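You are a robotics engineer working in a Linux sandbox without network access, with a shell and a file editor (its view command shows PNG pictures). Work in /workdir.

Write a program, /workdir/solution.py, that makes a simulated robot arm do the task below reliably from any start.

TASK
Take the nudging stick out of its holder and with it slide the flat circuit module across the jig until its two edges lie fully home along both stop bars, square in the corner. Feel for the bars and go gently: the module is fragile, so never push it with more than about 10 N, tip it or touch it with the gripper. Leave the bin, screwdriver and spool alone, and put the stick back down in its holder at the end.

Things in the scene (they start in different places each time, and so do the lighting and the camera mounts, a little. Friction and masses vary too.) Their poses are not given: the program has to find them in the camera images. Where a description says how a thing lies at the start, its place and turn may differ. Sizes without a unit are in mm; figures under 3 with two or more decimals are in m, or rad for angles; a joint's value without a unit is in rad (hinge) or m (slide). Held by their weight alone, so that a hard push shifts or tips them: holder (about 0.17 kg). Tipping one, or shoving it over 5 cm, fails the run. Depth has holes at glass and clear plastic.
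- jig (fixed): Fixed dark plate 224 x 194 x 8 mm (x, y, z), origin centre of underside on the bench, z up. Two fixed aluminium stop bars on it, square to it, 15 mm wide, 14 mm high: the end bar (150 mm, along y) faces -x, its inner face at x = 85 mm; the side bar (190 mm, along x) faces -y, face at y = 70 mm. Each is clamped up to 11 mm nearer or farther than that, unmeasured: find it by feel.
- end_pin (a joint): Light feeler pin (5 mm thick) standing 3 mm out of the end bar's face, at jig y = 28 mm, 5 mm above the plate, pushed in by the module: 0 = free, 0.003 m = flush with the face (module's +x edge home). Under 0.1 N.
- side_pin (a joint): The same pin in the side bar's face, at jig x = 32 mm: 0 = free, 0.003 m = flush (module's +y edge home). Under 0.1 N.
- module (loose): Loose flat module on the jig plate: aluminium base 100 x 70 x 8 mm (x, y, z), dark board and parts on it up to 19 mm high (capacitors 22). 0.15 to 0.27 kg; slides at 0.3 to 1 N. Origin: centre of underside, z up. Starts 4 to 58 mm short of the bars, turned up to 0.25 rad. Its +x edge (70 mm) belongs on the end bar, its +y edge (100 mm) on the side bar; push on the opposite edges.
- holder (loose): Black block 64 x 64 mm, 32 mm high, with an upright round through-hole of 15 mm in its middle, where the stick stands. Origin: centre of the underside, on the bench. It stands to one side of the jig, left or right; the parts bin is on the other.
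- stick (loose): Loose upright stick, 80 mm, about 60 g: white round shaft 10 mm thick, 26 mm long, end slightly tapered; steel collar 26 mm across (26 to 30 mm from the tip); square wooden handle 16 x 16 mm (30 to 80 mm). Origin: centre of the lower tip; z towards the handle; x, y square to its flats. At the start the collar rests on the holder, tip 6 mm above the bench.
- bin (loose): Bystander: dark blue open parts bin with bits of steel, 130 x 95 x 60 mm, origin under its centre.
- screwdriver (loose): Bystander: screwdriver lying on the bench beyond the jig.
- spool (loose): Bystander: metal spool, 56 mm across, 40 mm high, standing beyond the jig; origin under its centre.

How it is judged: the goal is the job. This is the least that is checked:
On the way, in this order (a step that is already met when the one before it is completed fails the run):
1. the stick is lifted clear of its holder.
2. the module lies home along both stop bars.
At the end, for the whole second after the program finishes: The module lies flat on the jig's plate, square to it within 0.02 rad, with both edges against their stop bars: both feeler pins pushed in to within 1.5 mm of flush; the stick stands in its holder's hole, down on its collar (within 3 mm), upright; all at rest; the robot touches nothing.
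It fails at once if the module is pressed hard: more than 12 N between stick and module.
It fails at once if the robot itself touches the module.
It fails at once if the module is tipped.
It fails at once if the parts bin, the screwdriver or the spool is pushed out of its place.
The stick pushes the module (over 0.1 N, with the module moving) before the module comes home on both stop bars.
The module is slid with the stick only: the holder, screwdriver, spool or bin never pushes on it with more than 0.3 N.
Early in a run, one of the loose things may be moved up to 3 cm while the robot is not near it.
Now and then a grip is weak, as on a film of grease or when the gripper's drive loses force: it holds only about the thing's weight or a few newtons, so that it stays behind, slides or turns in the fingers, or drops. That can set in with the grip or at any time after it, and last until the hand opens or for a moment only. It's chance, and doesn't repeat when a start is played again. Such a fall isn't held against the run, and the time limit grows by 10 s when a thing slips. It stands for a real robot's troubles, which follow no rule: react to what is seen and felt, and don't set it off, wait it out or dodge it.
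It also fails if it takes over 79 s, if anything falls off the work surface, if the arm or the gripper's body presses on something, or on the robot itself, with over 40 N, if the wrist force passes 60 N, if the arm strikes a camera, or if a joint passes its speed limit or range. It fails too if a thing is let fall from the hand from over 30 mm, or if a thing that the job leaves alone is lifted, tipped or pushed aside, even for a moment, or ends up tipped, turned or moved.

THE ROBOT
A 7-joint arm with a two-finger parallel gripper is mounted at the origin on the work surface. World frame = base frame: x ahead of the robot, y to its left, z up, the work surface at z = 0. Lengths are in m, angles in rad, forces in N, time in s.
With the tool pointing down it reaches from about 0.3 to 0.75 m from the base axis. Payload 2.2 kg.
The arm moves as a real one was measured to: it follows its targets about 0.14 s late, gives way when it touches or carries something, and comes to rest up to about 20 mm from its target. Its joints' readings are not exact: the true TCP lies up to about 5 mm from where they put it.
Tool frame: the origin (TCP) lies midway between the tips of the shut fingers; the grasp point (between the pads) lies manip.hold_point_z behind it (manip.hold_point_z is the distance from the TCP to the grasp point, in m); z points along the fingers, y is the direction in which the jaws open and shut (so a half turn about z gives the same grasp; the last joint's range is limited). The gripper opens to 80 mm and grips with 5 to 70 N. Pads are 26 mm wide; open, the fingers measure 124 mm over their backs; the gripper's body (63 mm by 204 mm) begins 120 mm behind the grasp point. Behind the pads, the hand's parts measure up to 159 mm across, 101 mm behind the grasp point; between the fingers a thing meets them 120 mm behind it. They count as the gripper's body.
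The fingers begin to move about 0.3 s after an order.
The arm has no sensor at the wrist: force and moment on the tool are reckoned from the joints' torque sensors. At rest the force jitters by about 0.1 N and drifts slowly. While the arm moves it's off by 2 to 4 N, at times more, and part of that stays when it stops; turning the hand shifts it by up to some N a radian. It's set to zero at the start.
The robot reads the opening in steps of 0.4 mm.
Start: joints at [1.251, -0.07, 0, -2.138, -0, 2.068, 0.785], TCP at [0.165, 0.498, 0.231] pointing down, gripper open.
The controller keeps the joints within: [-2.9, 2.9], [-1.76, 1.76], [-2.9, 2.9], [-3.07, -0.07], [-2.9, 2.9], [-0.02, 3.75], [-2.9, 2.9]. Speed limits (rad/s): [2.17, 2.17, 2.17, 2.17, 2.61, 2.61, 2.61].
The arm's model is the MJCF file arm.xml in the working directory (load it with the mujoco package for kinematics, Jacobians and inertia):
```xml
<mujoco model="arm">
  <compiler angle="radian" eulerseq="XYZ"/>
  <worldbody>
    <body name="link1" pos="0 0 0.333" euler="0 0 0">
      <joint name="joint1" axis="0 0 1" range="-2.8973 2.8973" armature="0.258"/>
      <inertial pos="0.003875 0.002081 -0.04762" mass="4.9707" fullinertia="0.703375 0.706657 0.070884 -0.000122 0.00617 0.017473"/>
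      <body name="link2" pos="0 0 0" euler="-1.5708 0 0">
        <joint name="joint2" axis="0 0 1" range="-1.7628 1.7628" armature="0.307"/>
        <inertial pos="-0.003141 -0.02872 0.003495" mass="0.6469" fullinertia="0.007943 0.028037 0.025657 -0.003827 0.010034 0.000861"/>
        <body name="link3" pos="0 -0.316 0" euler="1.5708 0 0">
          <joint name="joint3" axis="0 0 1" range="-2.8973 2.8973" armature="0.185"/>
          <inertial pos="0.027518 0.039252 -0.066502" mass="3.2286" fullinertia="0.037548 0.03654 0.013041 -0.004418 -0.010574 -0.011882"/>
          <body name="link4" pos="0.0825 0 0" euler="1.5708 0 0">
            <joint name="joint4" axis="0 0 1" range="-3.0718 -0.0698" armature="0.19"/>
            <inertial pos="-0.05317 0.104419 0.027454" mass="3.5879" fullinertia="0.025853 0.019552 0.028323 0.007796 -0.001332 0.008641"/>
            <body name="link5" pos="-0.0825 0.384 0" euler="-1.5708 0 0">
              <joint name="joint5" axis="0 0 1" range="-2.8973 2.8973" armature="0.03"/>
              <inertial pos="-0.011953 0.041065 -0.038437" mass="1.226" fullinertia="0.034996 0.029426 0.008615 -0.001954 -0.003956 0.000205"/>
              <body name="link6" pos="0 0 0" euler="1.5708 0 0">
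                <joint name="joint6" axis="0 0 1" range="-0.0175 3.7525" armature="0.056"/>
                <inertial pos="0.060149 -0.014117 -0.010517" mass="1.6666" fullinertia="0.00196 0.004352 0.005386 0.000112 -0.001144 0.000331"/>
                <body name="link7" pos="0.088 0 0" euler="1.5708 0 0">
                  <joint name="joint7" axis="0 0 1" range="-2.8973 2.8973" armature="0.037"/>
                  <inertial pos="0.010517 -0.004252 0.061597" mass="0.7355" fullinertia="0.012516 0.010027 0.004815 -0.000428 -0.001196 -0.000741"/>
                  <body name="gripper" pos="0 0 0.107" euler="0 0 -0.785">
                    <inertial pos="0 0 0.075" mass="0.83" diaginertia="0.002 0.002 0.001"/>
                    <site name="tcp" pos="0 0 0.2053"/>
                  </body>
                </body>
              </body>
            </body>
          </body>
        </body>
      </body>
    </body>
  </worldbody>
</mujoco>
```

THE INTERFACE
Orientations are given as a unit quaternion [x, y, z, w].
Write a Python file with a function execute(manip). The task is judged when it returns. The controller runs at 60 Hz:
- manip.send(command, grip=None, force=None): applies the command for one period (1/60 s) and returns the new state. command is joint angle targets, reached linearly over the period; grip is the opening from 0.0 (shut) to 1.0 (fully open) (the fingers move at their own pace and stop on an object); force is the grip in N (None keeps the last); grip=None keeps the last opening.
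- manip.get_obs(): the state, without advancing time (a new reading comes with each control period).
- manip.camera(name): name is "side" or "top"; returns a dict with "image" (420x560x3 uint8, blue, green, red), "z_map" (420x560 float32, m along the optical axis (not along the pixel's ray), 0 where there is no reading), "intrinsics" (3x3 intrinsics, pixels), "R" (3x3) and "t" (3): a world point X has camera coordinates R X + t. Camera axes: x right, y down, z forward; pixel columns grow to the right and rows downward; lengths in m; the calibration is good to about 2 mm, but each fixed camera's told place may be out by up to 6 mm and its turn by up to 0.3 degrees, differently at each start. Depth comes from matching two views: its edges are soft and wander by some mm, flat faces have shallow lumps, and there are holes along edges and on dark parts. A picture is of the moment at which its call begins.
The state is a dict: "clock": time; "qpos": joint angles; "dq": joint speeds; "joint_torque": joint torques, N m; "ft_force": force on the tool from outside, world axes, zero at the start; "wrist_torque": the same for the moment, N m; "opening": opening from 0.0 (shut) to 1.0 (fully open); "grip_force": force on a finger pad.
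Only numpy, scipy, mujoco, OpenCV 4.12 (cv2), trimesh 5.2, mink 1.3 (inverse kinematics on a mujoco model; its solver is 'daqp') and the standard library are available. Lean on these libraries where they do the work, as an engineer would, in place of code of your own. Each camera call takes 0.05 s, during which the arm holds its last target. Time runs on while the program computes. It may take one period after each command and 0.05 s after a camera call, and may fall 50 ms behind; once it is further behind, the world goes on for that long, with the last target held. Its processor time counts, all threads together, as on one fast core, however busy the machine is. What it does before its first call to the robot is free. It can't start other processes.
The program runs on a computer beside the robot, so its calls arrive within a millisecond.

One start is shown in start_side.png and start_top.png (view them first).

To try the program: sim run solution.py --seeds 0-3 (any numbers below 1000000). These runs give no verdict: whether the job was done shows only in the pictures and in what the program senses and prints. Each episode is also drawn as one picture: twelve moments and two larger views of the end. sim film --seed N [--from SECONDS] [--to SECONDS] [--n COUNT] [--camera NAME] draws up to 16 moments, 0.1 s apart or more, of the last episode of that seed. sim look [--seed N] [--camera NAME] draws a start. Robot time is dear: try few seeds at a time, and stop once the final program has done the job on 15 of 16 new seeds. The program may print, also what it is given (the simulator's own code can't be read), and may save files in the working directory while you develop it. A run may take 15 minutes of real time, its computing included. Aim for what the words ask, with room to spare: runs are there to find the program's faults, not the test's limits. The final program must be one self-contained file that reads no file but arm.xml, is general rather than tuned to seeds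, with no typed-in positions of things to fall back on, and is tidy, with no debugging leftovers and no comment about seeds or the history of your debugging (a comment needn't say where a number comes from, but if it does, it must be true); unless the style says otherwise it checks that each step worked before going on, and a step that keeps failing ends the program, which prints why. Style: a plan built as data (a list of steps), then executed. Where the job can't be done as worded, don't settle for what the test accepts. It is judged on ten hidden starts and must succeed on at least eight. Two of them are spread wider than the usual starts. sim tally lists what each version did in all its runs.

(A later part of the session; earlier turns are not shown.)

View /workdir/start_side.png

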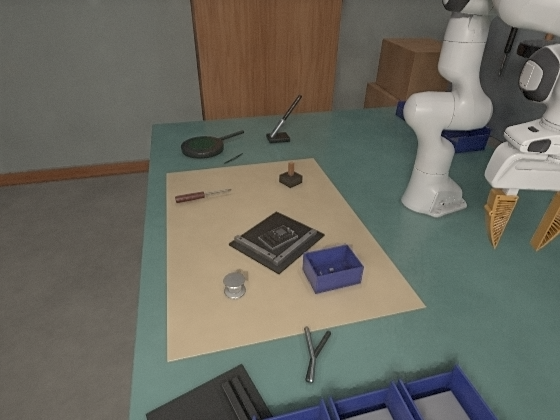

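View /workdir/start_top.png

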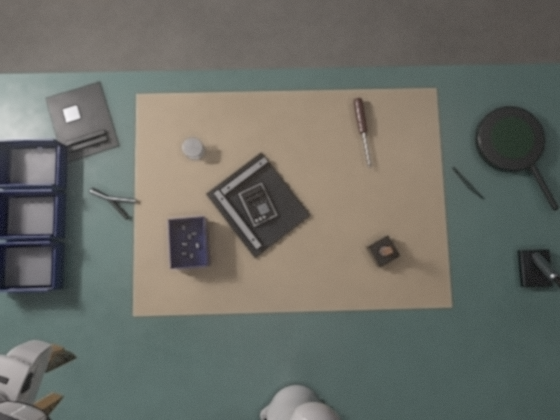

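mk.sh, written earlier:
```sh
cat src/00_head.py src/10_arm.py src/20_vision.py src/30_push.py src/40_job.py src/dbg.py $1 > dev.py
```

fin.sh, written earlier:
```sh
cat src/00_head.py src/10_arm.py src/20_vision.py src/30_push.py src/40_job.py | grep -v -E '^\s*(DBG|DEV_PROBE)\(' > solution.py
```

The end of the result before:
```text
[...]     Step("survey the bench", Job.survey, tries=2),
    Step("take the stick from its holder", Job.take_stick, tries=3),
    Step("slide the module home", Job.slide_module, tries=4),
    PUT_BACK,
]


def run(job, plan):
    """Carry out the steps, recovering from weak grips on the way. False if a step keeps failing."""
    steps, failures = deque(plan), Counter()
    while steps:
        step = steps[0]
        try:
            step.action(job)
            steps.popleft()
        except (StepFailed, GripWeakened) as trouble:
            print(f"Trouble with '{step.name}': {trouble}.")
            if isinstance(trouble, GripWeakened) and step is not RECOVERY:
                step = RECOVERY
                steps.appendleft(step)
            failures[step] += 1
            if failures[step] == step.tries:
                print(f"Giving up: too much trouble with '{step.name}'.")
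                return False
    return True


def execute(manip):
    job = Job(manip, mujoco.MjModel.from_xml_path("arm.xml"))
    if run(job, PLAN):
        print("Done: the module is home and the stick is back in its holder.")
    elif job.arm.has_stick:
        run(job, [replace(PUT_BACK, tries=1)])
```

```bash
cd /workdir && cat fin.sh mk.sh ed.py && cat src/00_head.py src/10_arm.py
```

```bash
cd /workdir && cat src/20_vision.py
```

```bash
cd /workdir && cat src/30_push.py; wc src/*
```

```bash
cd /workdir && cat src/40_job.py
```

```text
cat src/00_head.py src/10_arm.py src/20_vision.py src/30_push.py src/40_job.py | grep -v -E '^\s*(DBG|DEV_PROBE)\(' > solution.py
cat src/00_head.py src/10_arm.py src/20_vision.py src/30_push.py src/40_job.py src/dbg.py $1 > dev.py
def cut(s,a,b,new): 
    i=s.index(a);j=s.index(b,i) if b else len(s);return s[:i]+new+s[j:]
def rep(s,a,b):
    assert a in s,a
    return s.replace(a,b)
"""Slide the circuit module into the jig's corner with the nudging stick, then put the stick back.

PLAN, at the end of the file, lists the steps. Things are found by fitting their known shapes to the
camera pictures; the plate, the stop bars and the holder's seat are found by feel.
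The world frame used here is the top camera's, levelled on the bench.
"""

from collections import Counter, deque
from dataclasses import dataclass, replace
from itertools import cycle, product
from typing import Callable

import cv2
import mink
import mujoco
import numpy as np
from scipy.optimize import least_squares
from scipy.spatial import cKDTree
from scipy.spatial.transform import Rotation
from scipy.special import expit

DT = 1 / 60
UP = np.array([0.0, 0.0, 1.0])

# The hand
FLANGE_TO_TCP = 0.2053
JAW_TRAVEL = 0.080
GRIP_FORCE = 40.0
FINGER_SECTIONS = np.array([  # distance behind the tip, half width, thickness
    (0.0, 0.012, 0.002), (0.040, 0.013, 0.021), (0.085, 0.013, 0.034)])

# The things
PLATE = np.array([0.224, 0.194, 0.008])
BAR_WIDTH, BAR_HEIGHT = 0.015, 0.014
BAR_FACES = np.array([0.085, 0.070])  # nominal; here and below, index 0 is the end bar, 1 the side bar
BAR_LENGTHS, BAR_MIDDLES = (0.150, 0.190), (-0.0135, 0.0)
SIDE_PIN = 0.032
MODULE = np.array([0.100, 0.070, 0.008])
MODULE_RIM, MODULE_HEIGHT = 0.004, 0.022
HOLDER = np.array([0.064, 0.064, 0.032])
HOLE_RADIUS = 0.0075
SHAFT_RADIUS, COLLAR_RADIUS, HANDLE_WIDTH = 0.005, 0.013, 0.016
SHAFT_END, COLLAR_END, STICK_LENGTH = 0.026, 0.030, 0.080  # measured from the tip
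SEATED_TIP = HOLDER[2] - SHAFT_END

# How the job is done
TCP_ON_STICK = 0.036  # from the stick's tip to the fingertips
CARRY_HEIGHT = 0.044  # of the stick's tip above the bench
SKIM_HEIGHT = 0.0025  # of the stick's tip above the plate while pushing
CLEARANCE = 0.014  # between stick and module when coming down or going round
BRISK_SPEED, GENTLE_SPEED = 0.028, 0.010
FELT_FORCE = 4.0
LAST_NUDGE = 0.0015  # a push that moves the squared module less than this leaves it square
SEEN_GAP, SEEN_ANGLE = 0.006, 0.07  # beyond these the top camera can tell that the module is not home


class StepFailed(Exception):
    """A step did not do its work; the message says why."""


class GripWeakened(Exception):
    """The fingers lost their force on the stick, or it shifted between them or left them."""


# ---------------------------------------------------------------- geometry

def turn(axis, angle):
    return Rotation.from_euler(axis, angle).as_matrix()


def wrap(angle, period):
    return (angle + period / 2) % period - period / 2


def unit(vector):
    return vector / np.linalg.norm(vector)


def bearing(vector):
    return np.arctan2(vector[1], vector[0])


def smooth(s):
    """Minimum-jerk progress; its greatest slope is 1.875."""
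    return s ** 3 * (10 - 15 * s + 6 * s * s)


def pointing_down(yaw):
    return turn("z", yaw) @ np.diag([1.0, -1.0, -1.0])


@dataclass
class Frame:
    pos: np.ndarray
    rot: np.ndarray

    @classmethod
    def flat(cls, x, y, yaw, z=0.0):
        c, s = np.cos(yaw), np.sin(yaw)
        return cls(np.array([x, y, z]), np.array([[c, -s, 0], [s, c, 0], [0, 0, 1.0]]))

    @property
    def yaw(self):
        return bearing(self.rot[:, 0])

    def __call__(self, points):
        return np.asarray(points) @ self.rot.T + self.pos

    def __mul__(self, other):
        return Frame(self(other.pos), self.rot @ other.rot)

    def inverse(self):
        return Frame(-self.rot.T @ self.pos, self.rot.T)

    def shifted(self, offset):
        return Frame(self.pos + offset, self.rot)


def swing(start, end, share):
    """The point a share of the way from start to end, going round the robot's base."""
    a, b = (np.array([np.hypot(*point[:2]), bearing(point), point[2]]) for point in (start, end))
    radius, angle, z = a + share * (b - a)
    return np.array([radius * np.cos(angle), radius * np.sin(angle), z])


# ---------------------------------------------------------------- the arm

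class Arm:
    """Cartesian motion on top of the arm's soft, sticky joint servo.

    The servo acts as a spring and damper, partly in the joints and partly at the flange. The
    torque wanted for friction, inertia and tracking error is turned into an offset of its target.
    """

    JOINT_STIFFNESS = np.array([40, 30, 50, 25, 35, 25, 10.0])
    JOINT_DAMPING = np.array([4, 6, 5, 5, 3, 2, 1.0])
    FLANGE_STIFFNESS = np.array([400, 400, 400, 15, 15, 15.0])
    FLANGE_DAMPING = np.array([37, 37, 37, 2, 2, 2.0])
    FRICTION = np.array([0.92, 1.44, 0.75, 0.81, 1.0, 0.51, 0.37])
    TORQUE_BIAS = np.array([0.0, -1.45, -0.05, 0.55, 0.0, 0.09, 0.07])
    CRUISE_SPEEDS = np.array([1.4, 1.4, 1.4, 1.4, 1.8, 1.8, 2.0])
    LAG = 2  # control periods by which the arm trails its reference

    def __init__(self, manip, model):
        self.manip, self.model, self.data = manip, model, mujoco.MjData(model)
        self.obs = manip.get_obs()
        q = self.obs["qpos"]
        self.config = mink.Configuration(model, q)
        self.reach_task = mink.FrameTask("tcp", "site", position_cost=1.0, orientation_cost=0.3)
        self.elbow_task = mink.PostureTask(model, cost=[0, 0, 5, 0, 0, 0, 0])
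        self.elbow_task.set_target(q)
        self.limits = [mink.ConfigurationLimit(model, min_distance_from_limits=0.12),
                       mink.VelocityLimit(model, {f"joint{i}": 0.4 for i in range(1, 8)})]  # rad per round of IK
        self.refs = deque([q.copy()] * (self.LAG + 2), maxlen=self.LAG + 2)
        self.forces = deque([self.obs["ft_force"]] * 30, maxlen=30)
        self.trim = np.zeros(7)
        self.shift = np.zeros(3)  # where the cameras see the TCP, less where the joints put it
        self.jaws = JAW_TRAVEL
        self.held_gap = None  # the pads' gap on the stick, while the grip is being watched
        self.trail = deque([self.pose()] * (self.LAG + 1), maxlen=self.LAG + 1)

    @property
    def goal(self):
        """The pose last asked for."""
        return self.trail[-1]

    @property
    def gap(self):
        return self.obs["opening"] * JAW_TRAVEL

    @property
    def has_stick(self):
        return self.jaws == 0 and self.gap > 0.5 * HANDLE_WIDTH

    @property
    def grips_firmly(self):
        return self.has_stick and self.obs["grip_force"] > 0.6 * GRIP_FORCE

    def pose(self, q=None):
        """The TCP's pose for the given joint angles, or else as it is now."""
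        self.data.qpos[:] = self.obs["qpos"] if q is None else q
        mujoco.mj_kinematics(self.model, self.data)
        tcp = self.data.site("tcp")
        return Frame(tcp.xpos + self.shift, tcp.xmat.reshape(3, 3).copy())

    def lag(self):
        return self.trail[0].pos - self.pose().pos

    def force(self, newest=0, oldest=3):
        """Mean force on the tool over a span of past control periods."""
        return np.mean(list(self.forces)[::-1][newest:oldest], axis=0)

    def recalibrate(self, offset):
        self.shift = self.shift + offset
        self.trail = deque([pose.shifted(offset) for pose in self.trail], maxlen=self.trail.maxlen)

    def solve(self, q, pose, rounds, damping):
        """Joint angles nearer to the pose than q, and the error that is left."""
        self.config.update(q)
        self.reach_task.set_target(
            mink.SE3.from_rotation_and_translation(mink.SO3.from_matrix(pose.rot), pose.pos - self.shift))
        for _ in range(rounds):
            change = mink.solve_ik(self.config, [self.reach_task, self.elbow_task], 1.0, "daqp",
                                   damping=damping, limits=self.limits)
            self.config.integrate_inplace(change, 1.0)
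            if max(abs(change)) < 1e-4:
                break
        return self.config.q, np.linalg.norm(self.reach_task.compute_error(self.config))

    def reach(self, pose):
        """Joint angles for the pose, or None if it is out of reach."""
        facing = bearing(pose.pos)
        roll = wrap(facing - bearing(pose.rot[:, 1]) - np.pi / 4, 2 * np.pi)
        upright = np.array([facing, 0.2, 0, -2.0, 0, 2.2, np.clip(roll, -2.7, 2.7)])
        nearby = Rotation.from_matrix(pose.rot @ self.goal.rot.T).magnitude() < 0.3
        for seed in (self.refs[-1], upright) if nearby else (upright,):
            q, error = self.solve(seed, pose, rounds=20, damping=1e-5)
            if error < 5e-4:
                return q
        return None

    def duration(self, pose, q):
        length = np.linalg.norm(pose.pos - self.goal.pos)
        sweep = np.max(abs(q - self.refs[-1]) / self.CRUISE_SPEEDS)
        return max(0.3, 1.9 * np.sqrt(length), 3.0 * length, 1.9 * sweep, 1.2 * np.sqrt(sweep))

    def cost(self, pose):
        """Seconds to get to the pose, and more if the arm would be stretched, folded or low-wristed there."""
        q = self.reach(pose)
        if q is None:
            return np.inf
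        self.pose(q)
        wrist_height = self.data.body("link5").xpos[2]
        strain = np.maximum([q[3] + 1.2, 4 * (-2.75 - q[3]), q[5] - 2.8, abs(q[6]) - 2.5, 50 * (0.18 - wrist_height)], 0)
        return self.duration(pose, q) + 6 * strain.sum()

    def step(self, pose, seed=None, learn=True):
        """Follow the pose for one control period."""
        self.trail.append(pose)
        change = self.solve(self.refs[-1] if seed is None else seed, pose, rounds=2, damping=5e-4)[0] - self.refs[-1]
        self.refs.append(self.refs[-1] + change / max(1, np.max(abs(change) / (1.1 * DT * self.CRUISE_SPEEDS))))
        speeds = np.diff(self.refs, axis=0) / DT
        acceleration = np.clip((speeds[-1] - speeds[-3]) / (2 * DT), -8, 8)
        error = self.refs[0] - self.obs["qpos"]

        tcp = self.pose()
        mujoco.mj_comPos(self.model, self.data)
        mujoco.mj_crb(self.model, self.data)
        jac, inertial = np.zeros((6, 7)), np.zeros(7)
        mujoco.mj_jac(self.model, self.data, jac[:3], jac[3:], tcp(-FLANGE_TO_TCP * UP) - self.shift,
                      self.model.body("gripper").id)
        mujoco.mj_mulM(self.model, self.data, inertial, acceleration)
        stiffness = np.diag(self.JOINT_STIFFNESS) + jac.T * self.FLANGE_STIFFNESS @ jac
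        damping = np.diag(self.JOINT_DAMPING) + jac.T * self.FLANGE_DAMPING @ jac

        if learn:
            self.trim += 4 * DT * stiffness @ np.clip(error, -0.004, 0.004)
            self.trim = np.clip(self.trim, -0.6 * self.FRICTION, 0.6 * self.FRICTION)
        friction = 0.75 * self.FRICTION * np.tanh((speeds[-1] + 7 * error) / 0.008)
        torque = (self.TORQUE_BIAS + self.trim + friction + inertial + 1.5 * stiffness @ error
                  + damping @ (speeds[-1] + 0.4 * (speeds[0] - self.obs["dq"])))
        target = np.clip(self.refs[-1] + np.linalg.solve(stiffness, torque), *self.model.jnt_range.T)
        self.obs = self.manip.send(target, grip=self.jaws / JAW_TRAVEL, force=GRIP_FORCE)
        self.forces.append(self.obs["ft_force"])
        if self.held_gap is not None and (not self.grips_firmly or abs(self.gap - self.held_gap) > 0.0006):
            self.held_gap = None
            raise GripWeakened("the grip on the stick has weakened or shifted")

    def wait(self, seconds, until=lambda: False):
        for _ in range(round(seconds / DT)):
            self.step(self.goal)
            if until():
                break

    def settle(self):
        self.wait(0.5, lambda: np.linalg.norm(self.lag()) < 0.0007 and max(abs(self.obs["dq"])) < 0.02)

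    def open_to(self, gap):
        self.held_gap, self.jaws = None, gap
        self.wait(1.5, lambda: abs(self.gap - gap) < 0.002)

    def close(self):
        self.jaws = 0
        self.wait(1.2, lambda: self.grips_firmly or self.gap < 0.003)
        self.wait(0.15)
        self.held_gap = self.gap

    def regrip(self):
        """Let go for an instant, too short for a standing stick to topple, and grip again."""
        self.held_gap, self.jaws = None, HANDLE_WIDTH + 0.009
        self.wait(0.2)
        self.jaws = 0
        self.wait(0.3)
        self.close()

    def move(self, end):
        """The TCP swings round the base while the wrist turns evenly, which keeps it clear of its limits."""
        start, first, last = self.goal, self.refs[-1], self.reach(end)
        if last is None:
            raise StepFailed(f"the place {end.pos.round(3)} is out of reach")
        count = int(np.ceil(self.duration(end, last) / DT))
        for share in smooth(np.arange(1, count + 1) / count):
            q = first + share * (last - first)
            self.step(Frame(swing(start.pos, end.pos, share), self.pose(q).rot), seed=q)
            if np.linalg.norm(self.lag()) > 0.006 and np.linalg.norm(self.force() - self.force(15, 30)) > 8:
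                self.stop()
                raise StepFailed("the hand met something in its way")

    def move_by(self, offset):
        self.move(self.goal.shifted(offset))

    def braking(self):
        """How long it takes to stop from the present motion, and how far the hand goes meanwhile."""
        velocity = (self.trail[-1].pos - self.trail[-2].pos) / DT
        seconds = max(0.1, np.linalg.norm(velocity) / 2.5)
        return seconds, velocity * seconds / 2

    def stop(self, sink=0.0):
        """Come to rest from the present motion, sinking by the given height meanwhile."""
        start, (seconds, run_on) = self.goal, self.braking()
        spin = Rotation.from_matrix(start.rot @ self.trail[-2].rot.T).as_rotvec() * seconds / (2 * DT)
        total = max(seconds, 1.9 * np.sqrt(sink))
        for t in np.arange(DT, total + DT, DT):
            done = 1 - max(1 - t / seconds, 0) ** 2
            self.step(Frame(start.pos + done * run_on - smooth(min(t / total, 1)) * sink * UP,
                            Rotation.from_rotvec(done * spin).as_matrix() @ start.rot))

    def feel(self, direction, distance, brisk=0.0):
        """Go along the direction, gently after the brisk part. True if something firm stops the tool."""
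        start, travelled, speed, calm = self.goal, 0.0, 0.0, self.force()
        while travelled < distance:
            lag = self.lag() @ direction
            free = lag < (0.001 if travelled > 0.003 else 0.003)
            if free and travelled > 0.005:
                calm = self.force(8, 24)
            push = (calm - self.force()) @ direction
            if lag > 0.005 or push > (2 * FELT_FORCE if free else FELT_FORCE):
                DBG("felt", round(lag * 1e3, 1), round(push, 1), round(travelled * 1e3, 1), round(distance*1e3,1))
                return True
            wanted = BRISK_SPEED if travelled < brisk and lag < 0.002 else GENTLE_SPEED
            speed += np.clip(wanted - speed, -0.2 * DT, 0.12 * DT)
            travelled += speed * DT
            self.step(start.shifted(travelled * direction), learn=free)
        return False
```

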